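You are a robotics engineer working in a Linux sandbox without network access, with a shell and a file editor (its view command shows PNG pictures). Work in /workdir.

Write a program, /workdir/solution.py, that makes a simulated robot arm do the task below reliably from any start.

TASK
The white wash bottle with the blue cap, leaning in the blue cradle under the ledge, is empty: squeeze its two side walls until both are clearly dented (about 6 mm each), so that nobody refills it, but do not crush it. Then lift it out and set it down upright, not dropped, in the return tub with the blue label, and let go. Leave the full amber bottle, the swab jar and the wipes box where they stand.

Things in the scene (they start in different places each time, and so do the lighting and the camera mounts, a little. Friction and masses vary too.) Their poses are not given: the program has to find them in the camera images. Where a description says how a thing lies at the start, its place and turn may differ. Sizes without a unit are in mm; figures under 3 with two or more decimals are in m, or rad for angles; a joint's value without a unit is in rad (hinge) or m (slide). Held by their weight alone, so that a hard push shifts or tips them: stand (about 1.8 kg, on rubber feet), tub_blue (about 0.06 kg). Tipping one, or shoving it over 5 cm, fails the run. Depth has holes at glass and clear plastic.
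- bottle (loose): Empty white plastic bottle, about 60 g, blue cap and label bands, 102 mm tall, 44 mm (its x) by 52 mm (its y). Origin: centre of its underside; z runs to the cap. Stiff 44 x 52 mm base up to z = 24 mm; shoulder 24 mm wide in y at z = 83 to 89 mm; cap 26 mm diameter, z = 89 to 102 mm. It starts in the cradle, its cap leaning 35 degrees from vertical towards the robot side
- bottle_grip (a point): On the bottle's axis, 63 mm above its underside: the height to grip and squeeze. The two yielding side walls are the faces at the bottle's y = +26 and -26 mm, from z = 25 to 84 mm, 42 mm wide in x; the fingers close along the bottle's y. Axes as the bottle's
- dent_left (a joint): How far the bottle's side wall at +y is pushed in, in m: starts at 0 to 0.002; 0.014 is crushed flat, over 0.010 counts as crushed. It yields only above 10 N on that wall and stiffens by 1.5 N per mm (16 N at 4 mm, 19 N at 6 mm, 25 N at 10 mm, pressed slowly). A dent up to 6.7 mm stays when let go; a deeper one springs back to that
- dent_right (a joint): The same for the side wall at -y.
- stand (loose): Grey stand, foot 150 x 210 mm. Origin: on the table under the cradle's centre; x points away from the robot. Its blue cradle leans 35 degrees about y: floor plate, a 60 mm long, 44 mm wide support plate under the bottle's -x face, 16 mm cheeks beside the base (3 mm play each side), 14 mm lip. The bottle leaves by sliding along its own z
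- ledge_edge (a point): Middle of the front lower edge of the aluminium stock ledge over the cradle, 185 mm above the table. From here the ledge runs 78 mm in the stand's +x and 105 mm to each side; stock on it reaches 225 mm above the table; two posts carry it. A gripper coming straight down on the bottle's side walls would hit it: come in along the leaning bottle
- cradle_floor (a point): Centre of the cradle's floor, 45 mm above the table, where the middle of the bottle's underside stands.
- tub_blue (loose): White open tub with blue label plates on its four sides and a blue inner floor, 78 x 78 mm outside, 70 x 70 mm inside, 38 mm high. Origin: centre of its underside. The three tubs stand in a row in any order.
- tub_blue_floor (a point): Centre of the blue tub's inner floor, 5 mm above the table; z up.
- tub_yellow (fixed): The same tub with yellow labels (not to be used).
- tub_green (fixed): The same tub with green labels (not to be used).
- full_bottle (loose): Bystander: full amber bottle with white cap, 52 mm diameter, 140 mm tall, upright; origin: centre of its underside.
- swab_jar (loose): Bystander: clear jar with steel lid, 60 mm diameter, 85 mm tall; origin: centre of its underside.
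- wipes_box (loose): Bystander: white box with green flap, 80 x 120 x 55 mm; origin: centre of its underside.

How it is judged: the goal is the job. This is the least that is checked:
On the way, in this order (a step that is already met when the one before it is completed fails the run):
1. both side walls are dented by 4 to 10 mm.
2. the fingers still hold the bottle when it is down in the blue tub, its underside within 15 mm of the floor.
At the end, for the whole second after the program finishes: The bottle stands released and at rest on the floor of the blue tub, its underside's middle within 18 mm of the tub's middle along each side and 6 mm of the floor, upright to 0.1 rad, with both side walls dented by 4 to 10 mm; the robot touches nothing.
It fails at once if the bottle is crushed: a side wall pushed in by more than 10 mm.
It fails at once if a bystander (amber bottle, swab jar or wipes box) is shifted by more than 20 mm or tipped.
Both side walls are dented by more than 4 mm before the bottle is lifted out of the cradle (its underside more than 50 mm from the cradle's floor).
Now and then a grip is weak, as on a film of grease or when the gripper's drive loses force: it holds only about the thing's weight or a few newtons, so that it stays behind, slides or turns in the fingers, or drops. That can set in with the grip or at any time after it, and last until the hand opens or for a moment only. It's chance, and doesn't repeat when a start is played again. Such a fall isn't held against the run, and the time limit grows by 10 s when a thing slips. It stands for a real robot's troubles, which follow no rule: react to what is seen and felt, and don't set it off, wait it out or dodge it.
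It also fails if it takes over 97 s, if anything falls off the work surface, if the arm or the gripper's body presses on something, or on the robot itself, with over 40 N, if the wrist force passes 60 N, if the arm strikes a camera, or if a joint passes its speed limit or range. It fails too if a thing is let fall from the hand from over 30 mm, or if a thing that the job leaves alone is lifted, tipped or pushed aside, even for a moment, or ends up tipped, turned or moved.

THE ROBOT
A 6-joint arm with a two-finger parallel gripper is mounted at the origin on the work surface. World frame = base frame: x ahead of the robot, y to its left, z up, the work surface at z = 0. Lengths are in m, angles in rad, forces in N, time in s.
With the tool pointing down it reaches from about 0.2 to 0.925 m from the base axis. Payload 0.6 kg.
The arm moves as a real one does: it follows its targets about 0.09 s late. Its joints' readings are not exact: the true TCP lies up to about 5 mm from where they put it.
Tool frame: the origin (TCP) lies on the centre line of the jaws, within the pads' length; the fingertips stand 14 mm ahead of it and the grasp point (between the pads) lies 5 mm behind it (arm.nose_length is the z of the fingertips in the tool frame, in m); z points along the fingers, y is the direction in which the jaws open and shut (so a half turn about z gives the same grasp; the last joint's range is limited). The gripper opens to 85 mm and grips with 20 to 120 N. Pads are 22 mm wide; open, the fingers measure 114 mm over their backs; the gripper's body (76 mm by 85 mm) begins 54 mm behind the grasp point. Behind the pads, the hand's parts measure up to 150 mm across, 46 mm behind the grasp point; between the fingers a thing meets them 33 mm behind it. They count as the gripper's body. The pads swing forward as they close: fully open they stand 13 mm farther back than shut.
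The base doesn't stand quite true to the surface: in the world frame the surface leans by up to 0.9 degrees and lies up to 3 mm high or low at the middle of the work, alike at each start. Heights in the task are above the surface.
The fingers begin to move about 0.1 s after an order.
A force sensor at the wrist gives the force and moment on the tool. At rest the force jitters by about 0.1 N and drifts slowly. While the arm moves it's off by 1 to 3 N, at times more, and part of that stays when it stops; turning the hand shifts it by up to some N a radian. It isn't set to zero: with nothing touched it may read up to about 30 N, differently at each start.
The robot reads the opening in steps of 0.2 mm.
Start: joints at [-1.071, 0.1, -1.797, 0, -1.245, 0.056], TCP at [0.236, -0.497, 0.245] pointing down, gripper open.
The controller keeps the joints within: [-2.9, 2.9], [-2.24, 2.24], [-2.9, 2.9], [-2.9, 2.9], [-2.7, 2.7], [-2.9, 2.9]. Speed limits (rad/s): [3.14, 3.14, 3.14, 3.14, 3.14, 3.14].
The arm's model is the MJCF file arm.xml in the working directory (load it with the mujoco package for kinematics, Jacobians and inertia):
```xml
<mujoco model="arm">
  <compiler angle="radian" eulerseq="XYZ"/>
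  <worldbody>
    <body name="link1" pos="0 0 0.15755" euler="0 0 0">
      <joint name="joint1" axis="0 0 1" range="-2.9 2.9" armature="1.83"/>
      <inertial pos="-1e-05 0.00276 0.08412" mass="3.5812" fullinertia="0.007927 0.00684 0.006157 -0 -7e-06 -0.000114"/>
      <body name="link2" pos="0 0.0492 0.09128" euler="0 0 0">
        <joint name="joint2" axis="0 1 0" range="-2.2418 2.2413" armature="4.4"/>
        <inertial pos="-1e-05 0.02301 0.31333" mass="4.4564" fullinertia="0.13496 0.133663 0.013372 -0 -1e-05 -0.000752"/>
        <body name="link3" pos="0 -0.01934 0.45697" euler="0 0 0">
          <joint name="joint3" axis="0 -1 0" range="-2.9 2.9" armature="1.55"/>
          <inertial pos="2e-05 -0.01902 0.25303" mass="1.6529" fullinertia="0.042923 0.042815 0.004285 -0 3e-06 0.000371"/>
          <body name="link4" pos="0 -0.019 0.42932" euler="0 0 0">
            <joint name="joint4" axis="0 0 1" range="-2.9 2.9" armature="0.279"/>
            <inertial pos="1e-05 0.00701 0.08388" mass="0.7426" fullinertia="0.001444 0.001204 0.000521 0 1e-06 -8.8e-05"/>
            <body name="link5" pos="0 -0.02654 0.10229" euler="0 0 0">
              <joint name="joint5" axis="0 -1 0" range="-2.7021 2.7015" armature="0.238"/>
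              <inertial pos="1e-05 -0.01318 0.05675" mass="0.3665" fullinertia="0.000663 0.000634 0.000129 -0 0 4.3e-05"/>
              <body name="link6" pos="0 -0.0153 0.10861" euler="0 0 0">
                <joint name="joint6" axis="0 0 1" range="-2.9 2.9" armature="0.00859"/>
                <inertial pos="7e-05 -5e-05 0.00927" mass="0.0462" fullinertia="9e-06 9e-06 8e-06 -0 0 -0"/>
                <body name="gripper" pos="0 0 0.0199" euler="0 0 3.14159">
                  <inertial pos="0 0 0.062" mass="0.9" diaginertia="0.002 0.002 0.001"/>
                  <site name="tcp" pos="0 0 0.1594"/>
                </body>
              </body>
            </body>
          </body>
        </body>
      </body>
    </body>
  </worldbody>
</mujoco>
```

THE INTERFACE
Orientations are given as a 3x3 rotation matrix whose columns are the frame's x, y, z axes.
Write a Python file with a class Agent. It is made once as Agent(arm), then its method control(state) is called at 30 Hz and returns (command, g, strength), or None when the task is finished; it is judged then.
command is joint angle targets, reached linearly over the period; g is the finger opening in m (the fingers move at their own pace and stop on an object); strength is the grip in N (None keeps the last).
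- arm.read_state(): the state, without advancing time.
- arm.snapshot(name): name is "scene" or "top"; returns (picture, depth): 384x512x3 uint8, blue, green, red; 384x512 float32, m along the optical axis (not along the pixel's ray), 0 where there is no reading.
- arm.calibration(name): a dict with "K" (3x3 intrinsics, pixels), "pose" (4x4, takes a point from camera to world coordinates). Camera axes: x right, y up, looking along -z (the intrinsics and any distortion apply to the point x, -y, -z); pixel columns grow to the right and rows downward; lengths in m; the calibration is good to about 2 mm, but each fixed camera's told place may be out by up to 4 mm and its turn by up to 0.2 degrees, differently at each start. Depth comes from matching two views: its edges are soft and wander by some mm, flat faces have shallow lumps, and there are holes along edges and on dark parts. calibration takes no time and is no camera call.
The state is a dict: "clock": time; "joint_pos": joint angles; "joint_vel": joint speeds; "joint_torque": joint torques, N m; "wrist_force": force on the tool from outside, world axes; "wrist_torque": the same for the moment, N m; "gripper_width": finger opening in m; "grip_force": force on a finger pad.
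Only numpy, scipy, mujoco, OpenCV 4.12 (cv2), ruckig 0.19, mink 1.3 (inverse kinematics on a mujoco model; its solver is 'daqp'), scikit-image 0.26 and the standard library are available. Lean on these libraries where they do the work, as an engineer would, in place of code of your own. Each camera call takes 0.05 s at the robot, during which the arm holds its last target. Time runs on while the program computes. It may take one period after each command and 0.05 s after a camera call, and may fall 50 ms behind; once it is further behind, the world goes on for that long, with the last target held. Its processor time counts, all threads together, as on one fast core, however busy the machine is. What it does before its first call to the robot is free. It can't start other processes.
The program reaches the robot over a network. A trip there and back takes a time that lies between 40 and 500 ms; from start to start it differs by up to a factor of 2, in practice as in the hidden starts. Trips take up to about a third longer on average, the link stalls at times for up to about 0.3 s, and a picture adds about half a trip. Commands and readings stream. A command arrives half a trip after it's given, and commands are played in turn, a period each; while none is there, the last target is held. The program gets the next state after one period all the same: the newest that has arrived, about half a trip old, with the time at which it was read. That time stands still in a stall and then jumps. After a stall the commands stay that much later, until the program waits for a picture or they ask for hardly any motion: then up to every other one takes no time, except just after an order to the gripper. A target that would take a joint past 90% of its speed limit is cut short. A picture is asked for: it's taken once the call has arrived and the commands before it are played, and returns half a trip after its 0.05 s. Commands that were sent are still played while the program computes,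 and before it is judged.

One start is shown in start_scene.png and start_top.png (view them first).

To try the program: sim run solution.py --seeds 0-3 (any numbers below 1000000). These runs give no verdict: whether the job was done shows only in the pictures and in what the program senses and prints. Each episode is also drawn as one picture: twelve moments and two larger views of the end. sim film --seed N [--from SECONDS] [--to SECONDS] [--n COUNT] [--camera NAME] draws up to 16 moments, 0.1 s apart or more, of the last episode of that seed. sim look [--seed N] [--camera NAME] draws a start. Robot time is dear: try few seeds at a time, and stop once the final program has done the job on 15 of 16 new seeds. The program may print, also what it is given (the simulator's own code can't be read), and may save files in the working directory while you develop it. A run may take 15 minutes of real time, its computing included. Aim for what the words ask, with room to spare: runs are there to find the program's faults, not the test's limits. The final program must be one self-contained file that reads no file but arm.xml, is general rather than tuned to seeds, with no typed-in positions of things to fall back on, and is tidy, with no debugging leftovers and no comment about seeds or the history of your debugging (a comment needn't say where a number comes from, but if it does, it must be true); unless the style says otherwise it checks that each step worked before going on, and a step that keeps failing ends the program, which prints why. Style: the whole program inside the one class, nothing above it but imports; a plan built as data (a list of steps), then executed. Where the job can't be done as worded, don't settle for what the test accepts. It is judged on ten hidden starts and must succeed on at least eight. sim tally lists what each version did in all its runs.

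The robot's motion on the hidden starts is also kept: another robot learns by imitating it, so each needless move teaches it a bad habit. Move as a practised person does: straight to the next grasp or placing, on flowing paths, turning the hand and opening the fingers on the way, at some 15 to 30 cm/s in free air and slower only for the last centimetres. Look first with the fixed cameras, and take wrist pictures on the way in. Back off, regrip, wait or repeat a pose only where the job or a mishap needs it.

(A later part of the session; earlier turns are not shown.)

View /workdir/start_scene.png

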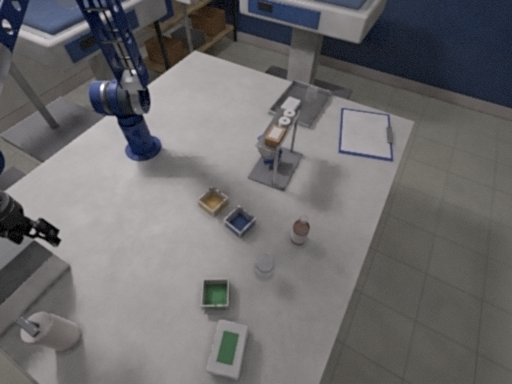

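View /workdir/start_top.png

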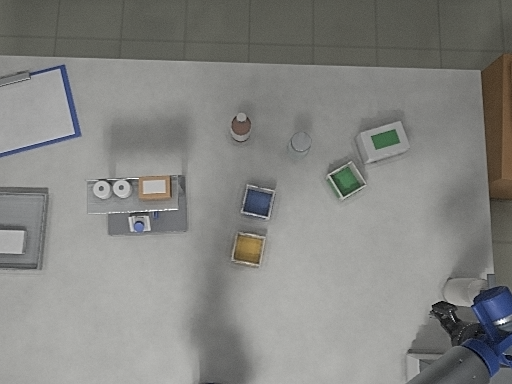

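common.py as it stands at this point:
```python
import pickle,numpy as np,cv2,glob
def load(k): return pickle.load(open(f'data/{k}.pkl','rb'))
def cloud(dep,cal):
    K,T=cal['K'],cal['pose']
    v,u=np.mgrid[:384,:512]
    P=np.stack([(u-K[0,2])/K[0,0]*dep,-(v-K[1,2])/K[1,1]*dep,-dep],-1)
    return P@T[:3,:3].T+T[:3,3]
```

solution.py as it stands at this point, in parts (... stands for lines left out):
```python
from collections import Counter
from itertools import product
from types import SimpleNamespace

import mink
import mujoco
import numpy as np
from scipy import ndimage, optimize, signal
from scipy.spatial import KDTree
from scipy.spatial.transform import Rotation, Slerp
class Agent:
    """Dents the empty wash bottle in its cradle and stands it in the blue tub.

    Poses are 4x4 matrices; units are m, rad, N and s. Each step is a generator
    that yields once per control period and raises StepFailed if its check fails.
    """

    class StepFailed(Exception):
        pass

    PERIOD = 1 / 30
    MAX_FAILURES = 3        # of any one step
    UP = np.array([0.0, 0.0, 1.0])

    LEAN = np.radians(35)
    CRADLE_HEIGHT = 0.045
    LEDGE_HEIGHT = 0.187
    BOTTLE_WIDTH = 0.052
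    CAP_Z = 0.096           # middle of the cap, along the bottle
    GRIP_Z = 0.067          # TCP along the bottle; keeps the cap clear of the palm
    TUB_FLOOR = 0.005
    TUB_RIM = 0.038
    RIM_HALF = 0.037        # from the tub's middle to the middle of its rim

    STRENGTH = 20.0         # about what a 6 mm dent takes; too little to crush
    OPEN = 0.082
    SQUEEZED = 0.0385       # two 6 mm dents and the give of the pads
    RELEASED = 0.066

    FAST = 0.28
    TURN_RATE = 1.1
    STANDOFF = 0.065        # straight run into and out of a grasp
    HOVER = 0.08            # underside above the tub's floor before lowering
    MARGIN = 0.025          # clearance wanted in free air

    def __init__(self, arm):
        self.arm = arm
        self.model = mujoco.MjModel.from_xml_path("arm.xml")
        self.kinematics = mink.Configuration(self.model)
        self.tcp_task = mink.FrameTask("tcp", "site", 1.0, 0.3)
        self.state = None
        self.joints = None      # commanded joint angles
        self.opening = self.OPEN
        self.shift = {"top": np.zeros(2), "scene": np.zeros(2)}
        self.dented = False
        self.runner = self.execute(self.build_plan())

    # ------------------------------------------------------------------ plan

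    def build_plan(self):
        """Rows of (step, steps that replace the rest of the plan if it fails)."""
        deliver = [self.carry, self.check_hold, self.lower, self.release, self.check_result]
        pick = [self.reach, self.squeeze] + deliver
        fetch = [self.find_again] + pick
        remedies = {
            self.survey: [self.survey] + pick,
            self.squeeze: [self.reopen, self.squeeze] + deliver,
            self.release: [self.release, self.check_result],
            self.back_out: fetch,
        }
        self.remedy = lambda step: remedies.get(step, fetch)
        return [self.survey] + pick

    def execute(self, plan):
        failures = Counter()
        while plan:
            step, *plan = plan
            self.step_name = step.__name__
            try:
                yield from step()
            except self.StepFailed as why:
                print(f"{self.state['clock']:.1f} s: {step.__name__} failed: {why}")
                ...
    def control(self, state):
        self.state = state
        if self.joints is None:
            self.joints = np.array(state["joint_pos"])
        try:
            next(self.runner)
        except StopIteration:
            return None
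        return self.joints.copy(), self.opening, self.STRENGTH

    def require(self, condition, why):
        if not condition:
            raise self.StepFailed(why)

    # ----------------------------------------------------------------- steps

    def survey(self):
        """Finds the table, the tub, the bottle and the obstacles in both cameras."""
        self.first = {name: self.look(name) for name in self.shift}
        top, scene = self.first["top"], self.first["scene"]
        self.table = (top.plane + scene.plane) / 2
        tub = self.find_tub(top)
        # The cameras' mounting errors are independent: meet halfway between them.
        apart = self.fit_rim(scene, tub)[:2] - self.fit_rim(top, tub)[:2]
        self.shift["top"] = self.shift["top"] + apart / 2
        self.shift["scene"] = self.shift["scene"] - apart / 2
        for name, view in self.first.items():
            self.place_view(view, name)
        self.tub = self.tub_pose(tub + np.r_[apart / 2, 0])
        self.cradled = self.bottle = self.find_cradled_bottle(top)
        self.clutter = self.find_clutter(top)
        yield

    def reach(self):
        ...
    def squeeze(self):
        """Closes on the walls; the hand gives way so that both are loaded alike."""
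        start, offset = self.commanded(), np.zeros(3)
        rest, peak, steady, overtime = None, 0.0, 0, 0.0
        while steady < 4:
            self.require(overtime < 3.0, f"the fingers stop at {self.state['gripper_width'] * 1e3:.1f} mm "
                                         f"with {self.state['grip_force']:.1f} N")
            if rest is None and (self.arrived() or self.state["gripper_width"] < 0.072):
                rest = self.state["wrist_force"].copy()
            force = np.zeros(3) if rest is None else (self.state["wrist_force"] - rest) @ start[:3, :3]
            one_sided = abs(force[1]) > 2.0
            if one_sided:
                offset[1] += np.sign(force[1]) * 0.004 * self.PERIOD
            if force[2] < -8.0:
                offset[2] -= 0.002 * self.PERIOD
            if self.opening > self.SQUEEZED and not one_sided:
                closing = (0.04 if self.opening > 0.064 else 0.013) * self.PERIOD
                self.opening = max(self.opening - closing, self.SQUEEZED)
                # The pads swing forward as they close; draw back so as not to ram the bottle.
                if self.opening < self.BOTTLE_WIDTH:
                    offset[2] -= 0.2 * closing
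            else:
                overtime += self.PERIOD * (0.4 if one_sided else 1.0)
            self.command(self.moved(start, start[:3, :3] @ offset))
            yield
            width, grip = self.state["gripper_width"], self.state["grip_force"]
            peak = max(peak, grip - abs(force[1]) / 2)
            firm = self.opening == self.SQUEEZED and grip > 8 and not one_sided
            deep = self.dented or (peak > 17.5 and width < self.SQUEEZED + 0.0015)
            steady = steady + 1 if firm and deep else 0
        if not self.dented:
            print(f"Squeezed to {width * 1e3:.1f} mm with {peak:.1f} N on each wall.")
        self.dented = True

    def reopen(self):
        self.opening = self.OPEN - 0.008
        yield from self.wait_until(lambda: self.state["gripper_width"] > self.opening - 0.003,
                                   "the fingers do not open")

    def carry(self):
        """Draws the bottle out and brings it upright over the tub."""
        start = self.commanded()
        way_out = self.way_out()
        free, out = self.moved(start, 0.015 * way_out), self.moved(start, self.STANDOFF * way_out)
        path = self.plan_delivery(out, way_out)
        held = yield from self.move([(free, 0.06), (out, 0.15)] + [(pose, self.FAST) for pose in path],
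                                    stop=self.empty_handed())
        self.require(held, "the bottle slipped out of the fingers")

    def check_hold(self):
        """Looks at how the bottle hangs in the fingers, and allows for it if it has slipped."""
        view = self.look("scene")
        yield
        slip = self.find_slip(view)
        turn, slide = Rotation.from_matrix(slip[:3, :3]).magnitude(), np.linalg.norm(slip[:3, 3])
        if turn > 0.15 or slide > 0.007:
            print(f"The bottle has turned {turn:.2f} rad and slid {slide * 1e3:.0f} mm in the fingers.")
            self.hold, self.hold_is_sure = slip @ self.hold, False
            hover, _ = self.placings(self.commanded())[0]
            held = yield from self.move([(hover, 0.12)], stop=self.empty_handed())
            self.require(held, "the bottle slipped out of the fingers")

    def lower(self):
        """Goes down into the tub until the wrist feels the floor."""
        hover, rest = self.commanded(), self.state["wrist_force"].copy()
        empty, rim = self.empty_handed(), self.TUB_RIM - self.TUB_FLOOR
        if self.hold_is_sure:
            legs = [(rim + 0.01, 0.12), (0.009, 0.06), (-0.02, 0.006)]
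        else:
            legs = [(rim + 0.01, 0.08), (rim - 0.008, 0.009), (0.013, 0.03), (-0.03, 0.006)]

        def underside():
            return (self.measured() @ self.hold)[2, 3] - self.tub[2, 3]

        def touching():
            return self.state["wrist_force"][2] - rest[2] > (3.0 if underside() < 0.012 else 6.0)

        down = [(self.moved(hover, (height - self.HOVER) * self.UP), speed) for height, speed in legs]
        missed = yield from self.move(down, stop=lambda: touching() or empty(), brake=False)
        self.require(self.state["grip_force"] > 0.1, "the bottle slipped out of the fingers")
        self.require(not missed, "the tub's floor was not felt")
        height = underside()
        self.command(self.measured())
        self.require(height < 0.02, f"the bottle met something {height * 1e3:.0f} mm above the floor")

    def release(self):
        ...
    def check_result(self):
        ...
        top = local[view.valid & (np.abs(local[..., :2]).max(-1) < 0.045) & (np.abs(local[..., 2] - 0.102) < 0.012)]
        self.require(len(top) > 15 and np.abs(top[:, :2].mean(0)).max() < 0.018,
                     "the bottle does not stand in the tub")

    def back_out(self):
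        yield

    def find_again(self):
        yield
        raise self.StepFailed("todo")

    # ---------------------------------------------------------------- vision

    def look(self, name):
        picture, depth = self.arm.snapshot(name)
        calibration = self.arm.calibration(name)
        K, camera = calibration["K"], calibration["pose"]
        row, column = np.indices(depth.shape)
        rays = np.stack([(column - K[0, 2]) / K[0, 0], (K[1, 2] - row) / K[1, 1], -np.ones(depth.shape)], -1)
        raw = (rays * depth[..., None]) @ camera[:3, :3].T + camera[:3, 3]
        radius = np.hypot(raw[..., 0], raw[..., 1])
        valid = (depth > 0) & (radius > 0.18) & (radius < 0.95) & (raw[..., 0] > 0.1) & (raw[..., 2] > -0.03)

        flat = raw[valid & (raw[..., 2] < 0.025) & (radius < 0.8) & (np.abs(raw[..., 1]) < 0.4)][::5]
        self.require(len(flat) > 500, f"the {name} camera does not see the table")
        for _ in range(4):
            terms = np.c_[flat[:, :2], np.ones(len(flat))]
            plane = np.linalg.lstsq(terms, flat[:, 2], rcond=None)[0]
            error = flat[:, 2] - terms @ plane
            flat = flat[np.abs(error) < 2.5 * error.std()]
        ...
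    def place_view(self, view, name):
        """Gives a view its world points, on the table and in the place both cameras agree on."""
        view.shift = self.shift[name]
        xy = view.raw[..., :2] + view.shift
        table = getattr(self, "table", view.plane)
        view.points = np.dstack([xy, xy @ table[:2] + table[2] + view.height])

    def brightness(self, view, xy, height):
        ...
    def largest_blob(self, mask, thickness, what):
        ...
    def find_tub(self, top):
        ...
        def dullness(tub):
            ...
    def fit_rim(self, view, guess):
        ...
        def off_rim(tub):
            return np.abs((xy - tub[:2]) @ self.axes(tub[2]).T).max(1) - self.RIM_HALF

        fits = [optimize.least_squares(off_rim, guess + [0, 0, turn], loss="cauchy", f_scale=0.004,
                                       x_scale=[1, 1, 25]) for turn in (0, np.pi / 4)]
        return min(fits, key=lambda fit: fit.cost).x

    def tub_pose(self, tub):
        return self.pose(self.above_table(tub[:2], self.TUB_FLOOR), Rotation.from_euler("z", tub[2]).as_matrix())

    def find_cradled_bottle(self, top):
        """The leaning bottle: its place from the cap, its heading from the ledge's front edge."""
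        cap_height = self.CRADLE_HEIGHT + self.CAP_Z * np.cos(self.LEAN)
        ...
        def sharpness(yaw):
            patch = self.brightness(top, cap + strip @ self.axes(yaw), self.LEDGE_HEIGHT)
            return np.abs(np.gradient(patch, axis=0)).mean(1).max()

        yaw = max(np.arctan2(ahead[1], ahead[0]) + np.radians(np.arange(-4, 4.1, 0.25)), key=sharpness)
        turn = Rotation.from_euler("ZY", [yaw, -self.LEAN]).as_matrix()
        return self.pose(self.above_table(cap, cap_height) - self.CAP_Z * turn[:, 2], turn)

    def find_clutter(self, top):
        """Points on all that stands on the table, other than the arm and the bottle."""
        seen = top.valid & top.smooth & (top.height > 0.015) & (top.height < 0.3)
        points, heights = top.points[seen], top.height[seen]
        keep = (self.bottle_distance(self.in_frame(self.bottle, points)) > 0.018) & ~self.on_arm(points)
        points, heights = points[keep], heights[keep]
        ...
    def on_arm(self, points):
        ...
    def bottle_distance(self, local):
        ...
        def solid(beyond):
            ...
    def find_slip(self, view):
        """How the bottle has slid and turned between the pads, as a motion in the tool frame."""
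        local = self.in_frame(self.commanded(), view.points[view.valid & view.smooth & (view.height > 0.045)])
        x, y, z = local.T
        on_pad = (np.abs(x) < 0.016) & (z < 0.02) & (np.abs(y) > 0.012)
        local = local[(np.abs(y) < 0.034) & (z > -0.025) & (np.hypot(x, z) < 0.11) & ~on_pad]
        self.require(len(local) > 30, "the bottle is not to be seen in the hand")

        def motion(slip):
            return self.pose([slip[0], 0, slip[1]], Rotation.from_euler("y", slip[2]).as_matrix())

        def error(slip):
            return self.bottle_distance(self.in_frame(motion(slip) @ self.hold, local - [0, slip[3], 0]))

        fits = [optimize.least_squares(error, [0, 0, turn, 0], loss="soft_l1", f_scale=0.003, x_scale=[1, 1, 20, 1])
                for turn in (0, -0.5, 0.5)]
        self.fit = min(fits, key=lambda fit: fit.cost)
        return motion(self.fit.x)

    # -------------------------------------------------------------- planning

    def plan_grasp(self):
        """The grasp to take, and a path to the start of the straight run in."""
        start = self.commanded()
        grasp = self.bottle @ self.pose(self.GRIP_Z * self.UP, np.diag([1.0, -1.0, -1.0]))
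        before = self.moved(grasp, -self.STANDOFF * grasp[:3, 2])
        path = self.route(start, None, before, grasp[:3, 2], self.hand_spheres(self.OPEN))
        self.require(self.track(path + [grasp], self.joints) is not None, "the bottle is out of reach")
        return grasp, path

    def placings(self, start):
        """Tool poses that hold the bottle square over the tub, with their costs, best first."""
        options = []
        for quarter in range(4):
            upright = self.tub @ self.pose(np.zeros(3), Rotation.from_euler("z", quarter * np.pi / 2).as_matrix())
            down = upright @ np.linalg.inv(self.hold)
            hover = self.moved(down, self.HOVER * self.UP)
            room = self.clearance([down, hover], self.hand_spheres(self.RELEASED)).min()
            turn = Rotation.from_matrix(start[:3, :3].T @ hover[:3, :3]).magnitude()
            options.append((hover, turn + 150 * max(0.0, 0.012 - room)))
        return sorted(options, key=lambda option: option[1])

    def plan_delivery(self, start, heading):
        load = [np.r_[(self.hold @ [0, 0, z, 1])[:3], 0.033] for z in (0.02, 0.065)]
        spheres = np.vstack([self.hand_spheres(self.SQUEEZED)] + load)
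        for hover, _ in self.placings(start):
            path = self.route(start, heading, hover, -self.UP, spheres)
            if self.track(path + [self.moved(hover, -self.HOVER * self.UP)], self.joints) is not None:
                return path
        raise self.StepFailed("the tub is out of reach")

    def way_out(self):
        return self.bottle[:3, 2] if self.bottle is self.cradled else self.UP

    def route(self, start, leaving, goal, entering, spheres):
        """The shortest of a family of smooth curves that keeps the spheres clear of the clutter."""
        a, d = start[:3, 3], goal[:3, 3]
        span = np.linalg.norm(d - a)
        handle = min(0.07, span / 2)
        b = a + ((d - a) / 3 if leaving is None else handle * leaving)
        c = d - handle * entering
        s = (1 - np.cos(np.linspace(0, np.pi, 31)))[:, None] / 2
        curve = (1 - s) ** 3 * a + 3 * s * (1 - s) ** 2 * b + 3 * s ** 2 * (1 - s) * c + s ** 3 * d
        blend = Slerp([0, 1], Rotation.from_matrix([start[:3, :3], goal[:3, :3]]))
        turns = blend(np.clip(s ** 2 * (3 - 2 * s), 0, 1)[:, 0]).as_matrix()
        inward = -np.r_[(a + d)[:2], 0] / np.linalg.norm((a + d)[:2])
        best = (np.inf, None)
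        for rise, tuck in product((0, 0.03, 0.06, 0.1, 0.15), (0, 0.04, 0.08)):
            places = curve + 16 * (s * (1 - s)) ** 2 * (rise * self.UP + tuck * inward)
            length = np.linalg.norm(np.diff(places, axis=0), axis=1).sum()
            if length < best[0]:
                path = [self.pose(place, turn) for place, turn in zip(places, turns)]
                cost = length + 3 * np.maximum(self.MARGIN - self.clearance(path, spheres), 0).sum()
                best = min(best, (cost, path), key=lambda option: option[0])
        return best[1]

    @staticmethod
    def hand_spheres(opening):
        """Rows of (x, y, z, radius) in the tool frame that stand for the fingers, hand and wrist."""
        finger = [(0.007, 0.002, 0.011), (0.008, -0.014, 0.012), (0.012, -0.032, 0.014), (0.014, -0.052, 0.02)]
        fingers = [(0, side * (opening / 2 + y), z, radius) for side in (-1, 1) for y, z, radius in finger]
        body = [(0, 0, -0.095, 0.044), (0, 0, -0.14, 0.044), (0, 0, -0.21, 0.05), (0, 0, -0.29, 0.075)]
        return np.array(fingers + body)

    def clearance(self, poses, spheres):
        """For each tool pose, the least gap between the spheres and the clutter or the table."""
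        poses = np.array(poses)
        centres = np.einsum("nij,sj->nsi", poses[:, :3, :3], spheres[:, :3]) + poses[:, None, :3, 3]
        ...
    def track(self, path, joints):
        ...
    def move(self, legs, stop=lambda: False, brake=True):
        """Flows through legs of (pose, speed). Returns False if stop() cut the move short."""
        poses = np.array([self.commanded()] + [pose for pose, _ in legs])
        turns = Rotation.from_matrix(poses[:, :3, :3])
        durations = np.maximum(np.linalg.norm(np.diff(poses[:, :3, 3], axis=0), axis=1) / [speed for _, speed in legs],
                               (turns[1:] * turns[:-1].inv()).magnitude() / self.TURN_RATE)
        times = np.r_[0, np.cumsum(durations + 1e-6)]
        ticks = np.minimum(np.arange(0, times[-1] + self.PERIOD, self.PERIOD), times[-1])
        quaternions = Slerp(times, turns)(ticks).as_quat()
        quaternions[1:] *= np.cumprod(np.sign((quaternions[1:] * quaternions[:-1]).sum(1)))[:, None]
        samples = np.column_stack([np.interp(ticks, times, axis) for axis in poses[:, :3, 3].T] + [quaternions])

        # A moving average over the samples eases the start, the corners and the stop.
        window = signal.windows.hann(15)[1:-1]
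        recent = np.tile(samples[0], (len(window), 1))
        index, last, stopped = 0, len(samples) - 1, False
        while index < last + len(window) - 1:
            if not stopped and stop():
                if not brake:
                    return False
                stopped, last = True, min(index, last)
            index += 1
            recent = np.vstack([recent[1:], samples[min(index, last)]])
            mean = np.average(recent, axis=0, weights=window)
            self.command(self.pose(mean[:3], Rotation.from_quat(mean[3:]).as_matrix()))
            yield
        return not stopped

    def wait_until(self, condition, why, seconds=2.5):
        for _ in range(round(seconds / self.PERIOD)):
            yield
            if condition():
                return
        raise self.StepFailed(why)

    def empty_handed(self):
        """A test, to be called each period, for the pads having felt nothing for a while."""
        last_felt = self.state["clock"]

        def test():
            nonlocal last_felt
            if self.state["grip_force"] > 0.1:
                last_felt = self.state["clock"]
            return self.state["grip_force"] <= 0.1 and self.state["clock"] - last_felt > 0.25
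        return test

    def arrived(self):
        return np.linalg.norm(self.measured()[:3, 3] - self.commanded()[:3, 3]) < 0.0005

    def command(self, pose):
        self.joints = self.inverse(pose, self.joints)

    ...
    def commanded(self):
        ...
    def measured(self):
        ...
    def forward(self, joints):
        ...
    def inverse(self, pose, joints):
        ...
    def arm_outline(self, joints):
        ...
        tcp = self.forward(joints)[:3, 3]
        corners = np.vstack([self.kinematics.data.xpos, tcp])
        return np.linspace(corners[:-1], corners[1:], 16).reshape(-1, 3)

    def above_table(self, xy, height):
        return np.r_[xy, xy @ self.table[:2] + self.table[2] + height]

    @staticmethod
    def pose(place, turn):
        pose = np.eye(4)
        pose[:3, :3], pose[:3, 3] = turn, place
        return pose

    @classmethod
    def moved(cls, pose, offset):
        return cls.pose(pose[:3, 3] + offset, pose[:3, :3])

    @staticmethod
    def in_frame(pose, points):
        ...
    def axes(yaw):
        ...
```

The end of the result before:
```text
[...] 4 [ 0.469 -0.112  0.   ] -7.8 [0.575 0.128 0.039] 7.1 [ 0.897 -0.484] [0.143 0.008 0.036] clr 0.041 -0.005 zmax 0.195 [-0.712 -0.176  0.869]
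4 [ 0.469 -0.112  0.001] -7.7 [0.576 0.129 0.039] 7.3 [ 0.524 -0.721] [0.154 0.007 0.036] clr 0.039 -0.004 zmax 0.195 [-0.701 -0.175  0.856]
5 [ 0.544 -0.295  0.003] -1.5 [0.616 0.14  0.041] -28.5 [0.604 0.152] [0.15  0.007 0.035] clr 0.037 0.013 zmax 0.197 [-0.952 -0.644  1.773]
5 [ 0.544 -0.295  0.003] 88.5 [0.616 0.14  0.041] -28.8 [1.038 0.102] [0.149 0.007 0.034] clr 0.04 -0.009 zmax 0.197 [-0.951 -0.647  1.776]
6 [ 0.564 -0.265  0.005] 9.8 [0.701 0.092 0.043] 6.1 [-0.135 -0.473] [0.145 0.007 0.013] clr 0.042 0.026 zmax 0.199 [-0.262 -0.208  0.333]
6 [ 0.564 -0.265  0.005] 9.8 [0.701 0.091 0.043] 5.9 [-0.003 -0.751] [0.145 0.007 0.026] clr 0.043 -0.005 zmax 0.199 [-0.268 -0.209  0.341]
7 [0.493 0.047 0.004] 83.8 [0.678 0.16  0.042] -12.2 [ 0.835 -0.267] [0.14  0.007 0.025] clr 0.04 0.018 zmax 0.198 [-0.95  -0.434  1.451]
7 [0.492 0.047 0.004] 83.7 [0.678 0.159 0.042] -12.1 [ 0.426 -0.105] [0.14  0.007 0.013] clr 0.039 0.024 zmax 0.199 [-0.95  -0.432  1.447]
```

```bash
cd /workdir; cat > off2.py <<'E'
from common import *
import solution,time
from scipy.spatial.transform import Rotation
np.set_printoptions(precision=2,suppress=True,linewidth=200)
class Arm:
    def __init__(s,d): s.d=d;s.i=0
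    def snapshot(s,n): return s.d[n][s.i]
    def calibration(s,n): return s.d[n+'_cal']
for k in (3,5,6):
    d=load(k);arm=Arm(d);arm.i=1;a=solution.Agent(arm);a.control(d['state'])
    P=a.clutter.data;S=a.bottle.copy();S[:3,:3]=S[:3,:3]@Rotation.from_euler('y',a.LEAN).as_matrix();S[2,3]=0
    l=a.in_frame(S,P);m=(l[:,0]<-.04)&(l[:,0]>-.15)&(abs(l[:,1])<.11)&(l[:,2]>.07);print(k,(l[m]*1e3).round().astype(int).tolist()[:30])
from scipy.spatial import KDTree
a.clutter=KDTree([[9,9,9]]);q0=d['state']['joint_pos']
for x,y in ((.55,.08),(.55,.28),(.62,.18),(.72,.08),(.72,.28)):
  for dy in (-50,-20,-8,-3,0,3,8,20):
    yaw=np.arctan2(y,x)+np.radians(dy)
    a.cradled=a.bottle=a.pose([x,y,.042],Rotation.from_euler('ZY',[yaw,-a.LEAN]).as_matrix());a.joints=q0.copy()
    try:
        Q=[a.joints.copy() for _ in a.reach()];n=len(Q);a.state=dict(a.state,grip_force=19)
        Q+=[a.joints.copy() for _ in a.carry()];Q=np.array(Q)
        print(x,y,dy,n,len(Q)-n,'q5max',Q[:,4].max().round(2),Q[n-1,3:],'v',abs(np.diff(Q,axis=0)).max(0)*30)
    except Exception as e: print(x,y,dy,repr(e))
E
python off2.py
```

```text
3 []
5 []
6 []
0.55 0.08 -50 108 77 q5max -0.76 [-0.91 -0.76  1.94] v [0.96 0.63 0.54 0.66 0.32 1.03]
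0.55 0.08 -20 103 74 q5max -0.37 [-1.03 -0.37  1.48] v [0.92 0.65 0.65 1.54 0.55 2.38]
0.55 0.08 -8 102 72 q5max -0.21 [-0.82 -0.21  1.03] v [0.87 0.67 0.66 1.45 0.73 2.05]
0.55 0.08 -3 101 71 q5max -0.17 [-0.53 -0.17  0.65] v [0.82 0.67 0.66 1.15 0.82 1.68]
0.55 0.08 0 100 71 q5max -0.17 [-0.28 -0.17  0.35] v [0.79 0.67 0.66 0.88 0.87 1.37]
0.55 0.08 3 100 70 q5max -0.18 [-0.02 -0.18  0.02] v [0.74 0.67 0.66 0.57 0.9  1.03]
0.55 0.08 8 99 70 q5max -0.23 [ 0.36 -0.23 -0.46] v [0.69 0.67 0.65 0.31 0.89 0.59]
0.55 0.08 20 98 68 q5max -0.4 [ 0.76 -0.4  -1.13] v [0.57 0.65 0.63 0.64 0.7  1.11]
0.55 0.28 -50 125 95 q5max -0.76 [-0.9  -0.76  1.88] v [1.   0.6  0.5  0.68 0.3  1.49]
0.55 0.28 -20 121 91 q5max -0.35 [-1.01 -0.35  1.44] v [0.94 0.6  0.5  1.2  0.48 1.67]
0.55 0.28 -8 119 89 q5max -0.21 [-0.78 -0.21  0.98] v [0.87 0.61 0.49 1.19 0.61 1.52]
0.55 0.28 -3 118 89 q5max -0.17 [-0.49 -0.17  0.6 ] v [0.84 0.61 0.49 0.94 0.65 1.23]
0.55 0.28 0 118 88 q5max -0.17 [-0.24 -0.17  0.3 ] v [0.81 0.61 0.48 0.71 0.69 0.99]
0.55 0.28 3 118 88 q5max -0.19 [ 0.01 -0.19 -0.01] v [0.79 0.6  0.48 0.46 0.7  0.73]
0.55 0.28 8 117 87 q5max -0.23 [ 0.35 -0.23 -0.46] v [0.75 0.6  0.48 0.39 0.69 0.8 ]
0.55 0.28 20 116 86 q5max -0.39 [ 0.74 -0.39 -1.09] v [0.66 0.57 0.47 0.58 0.56 1.12]
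0.62 0.18 -50 119 86 q5max -0.76 [-0.89 -0.76  1.85] v [0.86 0.58 0.46 0.76 0.36 1.68]
0.62 0.18 -20 115 82 q5max -0.35 [-0.99 -0.35  1.4 ] v [0.81 0.56 0.49 1.34 0.47 1.9 ]
0.62 0.18 -8 113 80 q5max -0.21 [-0.74 -0.21  0.94] v [0.75 0.56 0.48 1.27 0.63 1.66]
0.62 0.18 -3 112 79 q5max -0.18 [-0.45 -0.18  0.56] v [0.72 0.55 0.48 0.97 0.72 1.31]
0.62 0.18 0 112 79 q5max -0.18 [-0.22 -0.18  0.27] v [0.71 0.55 0.47 0.71 0.76 1.03]
0.62 0.18 3 112 78 q5max -0.19 [ 0.02 -0.19 -0.02] v [0.69 0.55 0.47 0.43 0.77 0.74]
0.62 0.18 8 111 78 q5max -0.24 [ 0.34 -0.24 -0.45] v [0.66 0.54 0.46 0.38 0.76 0.75]
0.62 0.18 20 110 76 q5max -0.39 [ 0.72 -0.39 -1.07] v [0.58 0.52 0.43 0.61 0.6  1.12]
0.72 0.08 -50 116 78 q5max -0.77 [-0.85 -0.77  1.76] v [0.72 0.53 0.36 0.63 0.25 0.76]
0.72 0.08 -20 112 73 q5max -0.37 [-0.89 -0.37  1.28] v [0.67 0.5  0.4  1.38 0.58 1.99]
0.72 0.08 -8 110 72 q5max -0.24 [-0.61 -0.24  0.79] v [0.63 0.49 0.4  1.2  0.72 1.62]
0.72 0.08 -3 110 71 q5max -0.22 [-0.35 -0.22  0.44] v [0.61 0.49 0.4  0.87 0.8  1.24]
0.72 0.08 0 109 71 q5max -0.22 [-0.16 -0.22  0.2 ] v [0.6  0.49 0.4  0.61 0.82 0.95]
0.72 0.08 3 109 70 q5max -0.23 [ 0.03 -0.23 -0.04] v [0.59 0.49 0.39 0.34 0.83 0.66]
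0.72 0.08 8 109 70 q5max -0.27 [ 0.3  -0.27 -0.41] v [0.57 0.48 0.38 0.36 0.81 0.74]
0.72 0.08 20 108 68 q5max -0.41 [ 0.66 -0.41 -0.98] v [0.52 0.47 0.34 0.6  0.66 1.09]
0.72 0.28 -50 133 96 q5max -0.79 [-0.82 -0.79  1.71] v [0.77 0.53 0.43 0.6  0.3  1.28]
0.72 0.28 -20 128 92 q5max -0.39 [-0.81 -0.39  1.19] v [0.72 0.5  0.4  0.97 0.4  1.31]
0.72 0.28 -8 127 90 q5max -0.27 [-0.52 -0.27  0.7 ] v [0.68 0.5  0.39 0.86 0.48 1.1 ]
0.72 0.28 -3 126 89 q5max -0.25 [-0.29 -0.25  0.38] v [0.66 0.5  0.39 0.64 0.53 0.84]
0.72 0.28 0 126 89 q5max -0.25 [-0.12 -0.25  0.17] v [0.65 0.5  0.39 0.46 0.55 0.65]
0.72 0.28 3 126 89 q5max -0.26 [ 0.04 -0.26 -0.05] v [0.64 0.5  0.38 0.28 0.56 0.57]
0.72 0.28 8 125 88 q5max -0.3 [ 0.27 -0.3  -0.38] v [0.62 0.5  0.38 0.35 0.55 0.78]
0.72 0.28 20 124 87 q5max -0.43 [ 0.61 -0.43 -0.92] v [0.57 0.49 0.37 0.48 0.44 1.  ]
```

```bash
cd /workdir; cat > off3.py <<'E'
from common import *
import solution,time
np.set_printoptions(precision=3,suppress=True)
class Arm:
    def __init__(s,d): s.d=d;s.i=0
    def snapshot(s,n): return s.d[n][s.i]
    def calibration(s,n): return s.d[n+'_cal']
for k in range(8):
    d=load(k);arm=Arm(d);arm.i=1;a=solution.Agent(arm);a.control(d['state'])
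    g,p=a.plan_grasp();a.hold=np.linalg.inv(g)@a.bottle;a.joints=a.track(p+[g],a.joints)
    p2=a.plan_delivery(p[-1],a.way_out())
    sp=np.vstack([a.hand_spheres(.04)]+[np.r_[(a.hold @ [0, 0, z, 1])[:3], 0.033] for z in (0.02, 0.065)])
    c=a.clearance(p2,sp);i=c.argmin();C=sp[:,:3]@p2[i][:3,:3].T+p2[i][:3,3];dd,j=a.clutter.query(C);s=(dd-sp[:,3]).argmin()
    print(k,i,s,c[i].round(3),a.in_frame(a.bottle,a.clutter.data[j[s]]),(c*1e3).astype(int))
E
python off3.py
```

```text
0 0 12 0.016 [ 0.024 -0.04   0.07 ] [ 16  16  16  17  20  23  25  29  34  43  54  65 118 120 121 122 121 119
 117 113 109  76  72  67  63  59  55  52  50  48  48]
1 0 12 0.004 [0.025 0.026 0.077] [  4   4   4   6  10  16  26  31  31  38  49  61  76 120 121 121 120 119
 116 113 109 104  70  66  64  61  57  54  52  51  50]
2 0 12 0.018 [ 0.015 -0.043  0.062] [ 18  18  18  19  20  21  23  27  35  45  57  70 118 120 121 121 121 119
 117 113 109 105  75  72  68  64  61  57  55  53  53]
3 0 12 -0.008 [0.021 0.006 0.073] [ -8  -8  -7  -4  -1   4  12  22  26  27  35  50  61  94 121 121 120 119
 116 113 109 104  70  65  62  60  57  54  51  50  49]
4 0 12 -0.004 [0.025 0.009 0.075] [ -4  -3  -3  -1   1   6  12  19  25  33  43  55  67 120 121 121 121 119
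 117 113 109 105  74  69  65  61  57  54  52  50  50]
5 0 12 -0.009 [ 0.018 -0.013  0.076] [ -8  -8  -8  -6  -5  -2   0   6  16  17  18  24  33  52  85 121 120 119
 116 113 109  72  65  62  59  56  54  52  50  48  48]
6 0 12 -0.005 [ 0.026 -0.003  0.076] [ -5  -5  -4  -2   1   7  15  27  41  56  73 115 118 120 121 121 121 119
 116 113 109  71  66  63  61  59  56  53  51  49  49]
7 2 13 0.024 [ 0.057 -0.009  0.132] [ 24  24  24  24  24  25  27  28  27  27  29  33  38  44  51  59  68  76
 117 114 109 105  75  71  67  63  59  56  54  52  52]
```

```bash
cd /workdir; cat > ed.py <<'E'
import re
def rep(a,b):
    global s
    assert s.count(a)==1,(s.count(a),a); s=s.replace(a,b)
def fn(name,new):
    global s
    m=re.search(r'    def '+name+r'\(.*?(?=\n\n    (def |@|# ---)|\Z)',s,re.S); assert m,name
    s=s[:m.start()]+new.strip('\n')+s[m.end():] if new else s[:m.start()]+s[m.end()+2:]
def rd():
    global s
    s=open('solution.py').read()
def wr(): open('solution.py','w').write(s)
E
cat > e1.py <<'E'
from ed import *
rd()
rep('''    class StepFailed(Exception):
        pass
''','''    class StepFailed(Exception):
        """A step's check did not pass."""

    class BottleLost(StepFailed):
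        """The bottle is not in the fingers, or not where it should be."""
''')
rep("    TURN_RATE = 1.1\n","    TURN_RATE = 1.1\n    JOINT_RATE = 1.5\n")
rep('''        self.dented = False
        self.runner = self.execute(self.build_plan())
''','''        self.table = None       # (a, b, c) of the plane z = a x + b y + c
        self.tub = None         # pose of the middle of the blue tub's floor
        self.cradled = None     # pose of the bottle in its cradle
        self.bottle = None      # pose of the bottle to be grasped
        self.hold = None        # pose of the bottle in the tool frame
        self.hold_is_sure = False
        self.clutter = None     # KDTree of points to keep clear of
        self.first = None       # the views of the untouched scene
        self.home = None        # the start pose, which hides nothing from the cameras
        self.last_felt = None   # (clock, joints) when the pads last felt the bottle
        self.dented = False
        self.runner = self.execute(*self.build_plan())
''')
fn('build_plan','''
    def build_plan(self):
        """The steps; for each, the plan that follows its failure; and the plan for a lost bottle."""
        finish = [self.release, self.withdraw, self.check_result]
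        deliver = [self.carry, self.check_hold, self.lower] + finish
        job = [self.reach, self.squeeze] + deliver
        fetch = [self.stand_aside, self.find_again] + job
        remedies = {
            self.survey: [self.survey] + job,
            self.squeeze: [self.reopen, self.squeeze] + deliver,
            self.reopen: [self.reopen, self.squeeze] + deliver,
            self.carry: [self.carry] + deliver[1:],
            self.lower: [self.lift_again] + deliver[1:],
            self.lift_again: [self.lift_again] + deliver[1:],
            self.release: finish,
        }
        return [self.survey] + job, remedies, fetch
''')
fn('execute','''
    def execute(self, plan, remedies, fetch):
        failures = Counter()
        while plan:
            step, *plan = plan
            self.step_name = step.__name__
            try:
                yield from step()
            except self.StepFailed as why:
                print(f"{self.state['clock']:.1f} s: {step.__name__} failed: {why}.")
                failures[step] += 1
                if failures[step] >= self.MAX_FAILURES:
                    print(f"Giving up: {step.__name__} keeps failing.")
                    return
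                plan = fetch if isinstance(why, self.BottleLost) else remedies.get(step, fetch)
        print("Done: the dented bottle stands in the blue tub.")
''')
rep('''            self.joints = np.array(state["joint_pos"])
''','''            self.joints = np.array(state["joint_pos"])
            self.home = self.commanded()
        if state["grip_force"] > 0.1:
            self.last_felt = (state["clock"], np.array(state["joint_pos"]))
''')
rep('''            raise self.StepFailed(why)

    # ----------------------------------------------------------------- steps''','''            raise self.StepFailed(why)

    def empty_handed(self):
        return self.state["clock"] - self.last_felt[0] > 0.25

    def require_bottle(self):
        if self.empty_handed():
            raise self.BottleLost("the bottle slipped out of the fingers")

    # ----------------------------------------------------------------- steps''')
rep('''        self.clutter = self.find_clutter(top)
''','''        self.clutter = KDTree(self.find_clutter(top, spare=0.045))
''')
rep('''            self.require(overtime < 3.0, f"the fingers stop at {self.state['gripper_width'] * 1e3:.1f} mm "
                                         f"with {self.state['grip_force']:.1f} N")
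            if rest is None and (self.arrived() or self.state["gripper_width"] < 0.072):''','''            if rest is None and (self.arrived() or self.state["gripper_width"] < 0.072):''')
rep('''            steady = steady + 1 if firm and deep else 0
''','''            steady = steady + 1 if firm and deep else 0
            if overtime > 2.0:
                if grip <= 0.1 and width < self.SQUEEZED + 0.001:
                    raise self.BottleLost("the fingers closed on nothing")
                raise self.StepFailed(f"the fingers stop at {width * 1e3:.1f} mm with {grip:.1f} N")
''')
rep('''        self.opening = self.OPEN - 0.008
        yield from self.wait_until(lambda: self.state["gripper_width"] > self.opening - 0.003,
                                   "the fingers do not open")
''','''        yield from self.open_fingers(self.OPEN - 0.006)
''')
fn('carry','''
    def carry(self):
        """Draws the bottle out and brings it upright over the tub."""
        start = self.commanded()
        way_out, path = self.plan_delivery(start, self.hold, self.joints)
        free = self.moved(start, 0.015 * way_out)
        yield from self.move([(free, 0.06), (path[0], 0.15)] + [(pose, self.FAST) for pose in path[1:]],
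                             stop=self.empty_handed)
        self.require_bottle()
''')
fn('check_hold','''
    def check_hold(self):
        """Looks at how the bottle hangs in the fingers, and allows for it if it has slipped."""
        view = self.look("scene")
        yield from self.wait_until(self.arrived, "the arm does not come to rest")
        self.require_bottle()
        slip = self.find_slip(view)
        if slip is None:
            self.hold_is_sure = False
            return
        turn, slide = Rotation.from_matrix(slip[:3, :3]).magnitude(), np.linalg.norm(slip[:3, 3])
        if turn > 0.2 or slide > 0.012:
            print(f"The bottle has turned {turn:.2f} rad and slid {slide * 1e3:.0f} mm in the fingers.")
            self.hold, self.hold_is_sure = slip @ self.hold, False
            yield from self.move([(self.hovers(self.commanded(), self.hold)[0], 0.12)], stop=self.empty_handed)
            self.require_bottle()
''')
rep("empty, rim = self.empty_handed(), self.TUB_RIM - self.TUB_FLOOR","rim = self.TUB_RIM - self.TUB_FLOOR")
rep("touching() or empty()","touching() or self.empty_handed()")
rep('''        self.require(self.state["grip_force"] > 0.1, "the bottle slipped out of the fingers")
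''','''        self.require_bottle()
''')
fn('release','''
    def lift_again(self):
        """Takes the bottle back up after a bad landing and sees where the tub now stands."""
        self.hold_is_sure = False
        here = self.commanded()
        rise = self.tub[2, 3] + self.HOVER - (here @ self.hold)[2, 3]
        yield from self.move([(self.moved(here, rise * self.UP), 0.1)], stop=self.empty_handed)
        self.require_bottle()
        self.refit_tub(self.look("scene"))
        yield from self.move([(self.hovers(here, self.hold)[0], 0.1)])

    def release(self):
        yield from self.open_fingers(self.RELEASED)

    def withdraw(self):
        start = self.commanded()
        out = self.moved(start, -0.05 * start[:3, 2])
        yield from self.move([(out, 0.15), (self.moved(out, 0.06 * self.UP), 0.2)])
''')
fn('back_out','''
    def stand_aside(self):
        """Takes the arm out of the top camera's view of where the bottle was last felt."""
        start = self.commanded()
        spot = self.bottle[:3, 3] if self.last_felt is None else self.forward(self.last_felt[1])[:3, 3]
        self.opening = self.OPEN
        legs = []
        if self.above_table(start[:2, 3], 0.15)[2] > start[2, 3]:
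            legs = [(self.moved(start, -self.STANDOFF * start[:3, 2]), 0.12)]
        out = legs[0][0] if legs else start
        for goal in self.lookouts(out, spot):
            path = self.route(out, None, goal, None, self.hand_spheres(self.OPEN))
            if self.track(path, self.joints) is not None:
                yield from self.move(legs + [(pose, self.FAST) for pose in path])
                return
        raise self.StepFailed("there is no way to stand aside")
''')
fn('find_again','''
    def find_again(self):
        """Finds the bottle that stayed behind or fell, and the tub that it may have nudged."""
        top = self.look("top")
        yield
        local = self.in_frame(self.cradled, top.points[top.valid & (top.blue > 0.06)])
        cap = local[np.linalg.norm(local - 0.1 * self.UP, axis=1) < 0.02]
        if len(cap) > 30 and np.linalg.norm(cap.mean(0) - 0.1 * self.UP) < 0.007:
            self.bottle = self.cradled
            return
        scene = self.look("scene")
        yield
        hidden_until_home, self.last_felt = self.last_felt, None
        self.bottle = self.find_fallen_bottle(top, scene)
        self.refit_tub(top)
        tall = self.clutter.data[self.clutter.data[:, 2] > 0.05]
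        self.clutter = KDTree(np.concatenate([tall, self.find_clutter(top, spare=0.012)]))
''')
rep("        hidden_until_home, self.last_felt = self.last_felt, None\n","        self.last_felt = None\n")
rep('''spot = self.bottle[:3, 3] if self.last_felt is None else''','''spot = None if self.last_felt is None else''')
rep('''        table = getattr(self, "table", view.plane)''','''        table = view.plane if self.table is None else self.table''')
rep('''    def tub_pose(self, tub):''','''    def refit_tub(self, view):
        """Follows the tub if the view shows that it has been pushed."""
        before = np.r_[self.tub[:2, 3], np.arctan2(self.tub[1, 0], self.tub[0, 0])]
        now = self.fit_rim(view, before)
        if np.linalg.norm(now[:2] - before[:2]) > 0.004 or abs(np.sin(2 * (now[2] - before[2]))) > 0.25:
            self.tub = self.tub_pose(now)

    def tub_pose(self, tub):''')
fn('find_clutter','''
    def find_clutter(self, top, spare):
        """Points on all that stands on the table, but for the arm and a spare zone round the bottle."""
        seen = top.valid & top.smooth & (top.height > 0.015) & (top.height < 0.3)
        points, heights = top.points[seen], top.height[seen]
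        low = heights < 0.17
        keep = ~self.on_arm(points) & ~(low & (self.bottle_distance(self.in_frame(self.bottle, points)) < spare))
        # All but the ledge is taken to be solid down to the table.
        below = [points[keep & low & (heights > drop)] - drop * self.UP for drop in np.arange(0.02, 0.16, 0.02)]
        return np.concatenate([points[keep]] + below)
''')
rep('''        self.require(len(local) > 30, "the bottle is not to be seen in the hand")
''','''        if len(local) < 30:
            return None
''')
rep('''    # -------------------------------------------------------------- planning
''','''    def find_fallen_bottle(self, top, scene):
        """Fits the bottle's shape to what both cameras see that was not there at the start."""
        def new(view, before):
            mask = view.valid & (view.height > 0.01) & (view.height < 0.165)
            mask &= (view.depth < before.depth - 0.012) | (before.depth == 0)
            mask[mask] = ~self.on_arm(view.points[mask])
            return mask

        blob = self.largest_blob(new(top, self.first["top"]), 6, "the bottle") & top.smooth
        self.require(blob.sum() > 120, "the bottle is not to be seen")
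        middle = top.points[blob].mean(0)
        self.require(self.arm_gap(self.joints, middle) > 0.04, "the arm hides the bottle")
        side = ndimage.binary_opening(new(scene, self.first["scene"]), np.ones((3, 3))) & scene.smooth
        side &= np.linalg.norm(scene.points - middle, axis=-1) < 0.09
        points = np.concatenate([top.points[blob][::2], scene.points[side][::2]])
        blue = np.concatenate([top.blue[blob][::2], scene.blue[side][::2]]) > 0.08
        corners = np.array(list(product((-0.022, 0.022), (-0.026, 0.026), (0,)))
                           + list(product((-0.022, 0.022), (-0.02, 0.02), (0.084,))) + [(0, 0, 0.102)])

        def placed(x):
            turn = Rotation.from_rotvec(x[3:]).as_matrix()
            return self.pose(x[:3] - 0.05 * turn[:, 2], turn)

        def error(x):
            bottle = placed(x)
            ends = corners @ bottle[:3, :3].T + bottle[:3, 3]
            sunk = np.minimum(ends[:, 2] - ends[:, :2] @ self.table[:2] - self.table[2], 0)
            return np.r_[self.bottle_distance(self.in_frame(bottle, points)), np.tile(sunk, 8)]

        def badness(fit):
            """The misfit in shape, and in colour: the cap is blue, the base and side walls white."""
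            x, y, z = self.in_frame(placed(fit.x), points).T
            white = (z < 0.018) | ((z < 0.08) & (np.abs(y) - 0.02 > np.abs(x) - 0.016))
            return fit.cost + 1e-5 * ((blue & white).sum() - (blue & (z > 0.087)).sum())

        long = np.linalg.eigh(np.cov(points.T))[1][:, 2]
        fits = []
        for axis, roll in product((long, -long, self.UP), np.arange(4) * np.pi / 4):
            turn = Rotation.align_vectors([axis], [self.UP])[0] * Rotation.from_euler("z", roll)
            fits.append(optimize.least_squares(error, np.r_[points.mean(0) - 0.015 * self.UP, turn.as_rotvec()],
                                               loss="soft_l1", f_scale=0.003, x_scale=[1, 1, 1, 25, 25, 25],
                                               max_nfev=20, ftol=1e-3))
        self.fits = [(badness(f), f.cost, placed(f.x)) for f in fits]
        best = min(fits, key=badness)
        self.require(np.median(np.abs(best.fun[:len(points)])) < 0.004, "what is seen is not the bottle's shape")
        return placed(best.x)

    # -------------------------------------------------------------- planning
''')
fn('plan_grasp','''
    def plan_grasp(self):
        """The grasp to take, and a path to the start of the straight run into it."""
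        start = self.commanded()
        for grasp in self.grasps(start):
            before = self.moved(grasp, -self.STANDOFF * grasp[:3, 2])
            path = self.route(start, None, before, grasp[:3, 2], self.hand_spheres(self.OPEN))
            joints = self.track(path + [grasp], self.joints)
            if joints is not None and self.plan_delivery(grasp, np.linalg.inv(grasp) @ self.bottle, joints):
                return grasp, path
        raise self.StepFailed("there is no grasp from which the bottle can be delivered")

    def grasps(self, start):
        """Tool poses on the bottle, best first: along its axis in the cradle, else aslant if need be."""
        def grasp(quarter, slant):
            turn = Rotation.from_euler("ZYX", [quarter * np.pi / 2, slant, np.pi]).as_matrix()
            # Aslant, the pads sit lower on the walls and a little off the axis, clear of the table.
            place = (self.GRIP_Z - 0.008 * abs(np.sin(slant))) * self.UP - 0.005 * turn[:, 2] * [1, 1, 0]
            return self.bottle @ self.pose(place, turn)

        if self.bottle is self.cradled:
            return [grasp(0, 0), grasp(2, 0)]
        options = []
        for quarter, slant in product(range(4), np.radians([0, -20, 20, -35, 35, -48, 48, -58, 58])):
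            pose = grasp(quarter, slant)
            lean = np.arccos(np.clip(-pose[2, 2], -1, 1))
            run_in = [self.moved(pose, -back * pose[:3, 2]) for back in (0, 0.02, 0.04, self.STANDOFF)]
            room = self.clearance(run_in, self.hand_spheres(self.OPEN)).min()
            if lean < 1.0 and room > 0:
                cost = slant ** 2 + lean ** 2 + 5 * pose[2, 1] ** 2 + 0.2 * self.angle(start, pose)
                options.append((cost + 100 * max(0.0, 0.01 - room), pose))
        return [pose for _, pose in sorted(options, key=lambda option: option[0])]
''')
fn('placings','''
    def hovers(self, start, hold):
        """Tool poses that hold the bottle upright and square over the tub, best first."""
        options = []
        for quarter in range(4):
            upright = self.tub @ self.pose(np.zeros(3), Rotation.from_euler("z", quarter * np.pi / 2).as_matrix())
            down = upright @ np.linalg.inv(hold)
            hover = self.moved(down, self.HOVER * self.UP)
            out = self.moved(down, -0.05 * down[:3, 2])
            room = self.clearance([down, hover, out], self.hand_spheres(self.RELEASED)).min()
            options.append((self.angle(start, hover) + 150 * max(0.0, 0.012 - room), hover))
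        return [pose for _, pose in sorted(options, key=lambda option: option[0])]
''')
fn('plan_delivery','''
    def plan_delivery(self, grasp, hold, joints):
        """The way out of a grasp and the path from there to the tub, or None if there is none."""
        load = [np.r_[(hold @ [0, 0, z, 1])[:3], 0.033] for z in (0.02, 0.065)]
        spheres = np.vstack([self.hand_spheres(self.SQUEEZED)] + load)
        ways = [-grasp[:3, 2]] if self.bottle is self.cradled else [self.UP, -grasp[:3, 2]]
        way_out = max(ways, key=lambda way: self.clearance(
            [self.moved(grasp, far * way) for far in (0.02, 0.04, self.STANDOFF)], spheres).sum())
        out = self.moved(grasp, self.STANDOFF * way_out)
        for hover in self.hovers(out, hold):
            path = self.route(out, way_out, hover, -self.UP, spheres)
            if self.track(path + [self.moved(hover, -self.HOVER * self.UP)], joints) is not None:
                return way_out, path
        return None
''')
rep('''        way_out, path = self.plan_delivery(start, self.hold, self.joints)
''','''        delivery = self.plan_delivery(start, self.hold, self.joints)
        self.require(delivery, "the tub is out of reach")
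        way_out, path = delivery
''')
fn('way_out','''
    def lookouts(self, start, spot):
        """Tool poses that leave the spot in view, nearest first, and last the start pose."""
        options = []
        if spot is not None:
            for swing, pull in product(np.arange(-0.9, 0.91, 0.15), (1.0, 0.8, 0.65)):
                turn = Rotation.from_euler("z", swing).as_matrix()
                place = turn @ [pull * start[0, 3], pull * start[1, 3], max(start[2, 3], 0.2)]
                pose = self.pose(place, turn @ start[:3, :3])
                joints = self.track([pose], self.joints + swing * np.eye(6)[0])
                if (joints is not None and self.arm_gap(joints, self.above_table(spot[:2], 0.04)) > 0.12
                        and self.clearance([pose], self.hand_spheres(self.OPEN))[0] > self.MARGIN):
                    options.append(pose)
        return sorted(options, key=lambda pose: np.linalg.norm(pose[:3, 3] - start[:3, 3])) + [self.home]

    def arm_gap(self, joints, spot):
        """How far from a spot the arm appears to the top camera, measured at the spot's height."""
        eye, arm = self.first["top"].camera[:3, 3], self.arm_outline(joints)
        scale = (eye[2] - spot[2]) / (eye[2] - arm[:, 2])
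        return (np.linalg.norm(eye + (arm - eye) * scale[:, None] - spot, axis=1) - 0.05 * scale).min()
''')
rep("        c = d - handle * entering\n","        c = d - ((d - a) / 3 if entering is None else handle * entering)\n")
rep("np.clip(s ** 2 * (3 - 2 * s), 0, 1)[:, 0]","np.clip(s ** 2 * (3 - 2 * s), 0, 1)[:, 0]")
rep('''        durations = np.maximum(np.linalg.norm(np.diff(poses[:, :3, 3], axis=0), axis=1) / [speed for _, speed in legs],
                               (turns[1:] * turns[:-1].inv()).magnitude() / self.TURN_RATE)
''','''        joints = list(accumulate(poses[1:], lambda joints, pose: self.inverse(pose, joints), initial=self.joints))
        durations = np.max([np.linalg.norm(np.diff(poses[:, :3, 3], axis=0), axis=1) / [speed for _, speed in legs],
                            (turns[1:] * turns[:-1].inv()).magnitude() / self.TURN_RATE,
                            np.abs(np.diff(joints, axis=0)).max(1) / self.JOINT_RATE], axis=0)
''')
rep("import product","import accumulate, product")
import ed
i=ed.s.rindex('    def empty_handed(self):');j=ed.s.index('    def arrived')
ed.s=ed.s[:i]+'''    def open_fingers(self, opening):
        self.opening = opening
        yield from self.wait_until(lambda: self.state["gripper_width"] > opening - 0.005, "the fingers do not open")

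'''+ed.s[j:]
rep('''    @staticmethod
    def axes(yaw):''','''    @staticmethod
    def angle(pose, other):
        return Rotation.from_matrix(pose[:3, :3].T @ other[:3, :3]).magnitude()

    @staticmethod
    def axes(yaw):''')
rep("< 0.0005","< 0.001")
wr()
E
python e1.py
cat > truth.py <<'E'
    def build_plan(s):
        p,r,f=super().build_plan()
        return p,r,f
    def execute(s,*a):
        yield from super().execute(*a)
        s.step_name='truth';s.last_felt=(0,s.joints.copy())
        if s.opening<.05: return
        try:
            yield from s.stand_aside()
            top=s.look('top');yield
            m=top.valid&(top.blue>.06)&(top.height>.085)&(top.height<.125)&(np.linalg.norm(top.points[...,:2]-s.tub[:2,3],axis=-1)<.05)
            ray=top.raw[m].mean(0)-top.camera[:3,3];cap=top.points[m].mean(0)[:2]+ray[:2]/ray[2]*(.104-top.height[m].mean())
            R=[l for l in s.log if l['tag']=='lower'][-1]['R']
            print('TRUTH cap-tub in tool xy',((cap-s.tub[:2,3])@R[:2,:2]*1e3).round(1),'cap h',(top.height[m].mean()*1e3).round(1),m.sum())
        except Exception as e: print('truth failed',repr(e))
E
cat solution.py devtail.py truth.py > dev.py; sim run dev.py --seeds 1-4
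```

```text
seed 1: ran (17.81 s, 0.17 s of it while the program computed)
  peaks (forces smoothed over 0.04 s; joint_speed as a share of its limit): {'wrist_N': 10.79, 'joint_speed': 0.4}
  printed:
    Squeezed to 39.0 mm with 18.9 N on each wall.
    slip [-3.9  2.   1.7  0.3] 121 1.5
    Done: the dented bottle stands in the blue tub.
    TRUTH cap-tub in tool xy [ 0.5 -1.6] cap h 97.7 118
    logs/546_-8_4226 shift [ 3.3 -3. ] sq dy,dz [-0.  -2.8] gf (18.8, 18.9) wmin 38.8 touch -0.3
seed 2: ran (20.62 s, 0.17 s of it while the program computed)
  peaks (forces smoothed over 0.04 s; joint_speed as a share of its limit): {'wrist_N': 10.91, 'joint_speed': 0.35}
  printed:
    Squeezed to 38.8 mm with 19.0 N on each wall.
    slip [-2.4  2.8 -3.3  0.4] 143 1.5
    Done: the dented bottle stands in the blue tub.
    TRUTH cap-tub in tool xy [-0.  -0.7] cap h 99.9 120
    logs/570_-215_4226 shift [-1.4  1.1] sq dy,dz [ 1.5 -2.8] gf (18.8, 19.1) wmin 38.8 touch -0.0
seed 3: ran (18.16 s, 0.17 s of it while the program computed)
  peaks (forces smoothed over 0.04 s; joint_speed as a share of its limit): {'wrist_N': 13.76, 'joint_speed': 0.34}
  printed:
    Squeezed to 38.8 mm with 18.7 N on each wall.
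    slip [-0.5  3.9 -1.9  0.5] 159 1.4
    Done: the dented bottle stands in the blue tub.
    TRUTH cap-tub in tool xy [1.2 2.5] cap h 99.9 107
    logs/466_10_4225 shift [0.5 1.2] sq dy,dz [-0.  -2.8] gf (18.4, 19.0) wmin 38.8 touch 0.8
seed 4: ran (19.93 s, 0.17 s of it while the program computed)
  peaks (forces smoothed over 0.04 s; joint_speed as a share of its limit): {'wrist_N': 10.79, 'joint_speed': 0.46}
  printed:
    Squeezed to 38.8 mm with 19.0 N on each wall.
    slip [-4.   3.2 -1.  -0.7] 161 1.2
    Done: the dented bottle stands in the blue tub.
    TRUTH cap-tub in tool xy [-1.1 -1.9] cap h 99.1 110
    logs/544_-295_4226 shift [1.1 0.2] sq dy,dz [-0.  -2.8] gf (18.7, 19.1) wmin 38.8 touch 0.2
seed 1 drawn, picture: /workdir/pics/film_13_1.png
seed 2 drawn, picture: /workdir/pics/film_13_2.png
seed 3 drawn, picture: /workdir/pics/film_13_3.png
seed 4 drawn, picture: /workdir/pics/film_13_4.png
4 run
```

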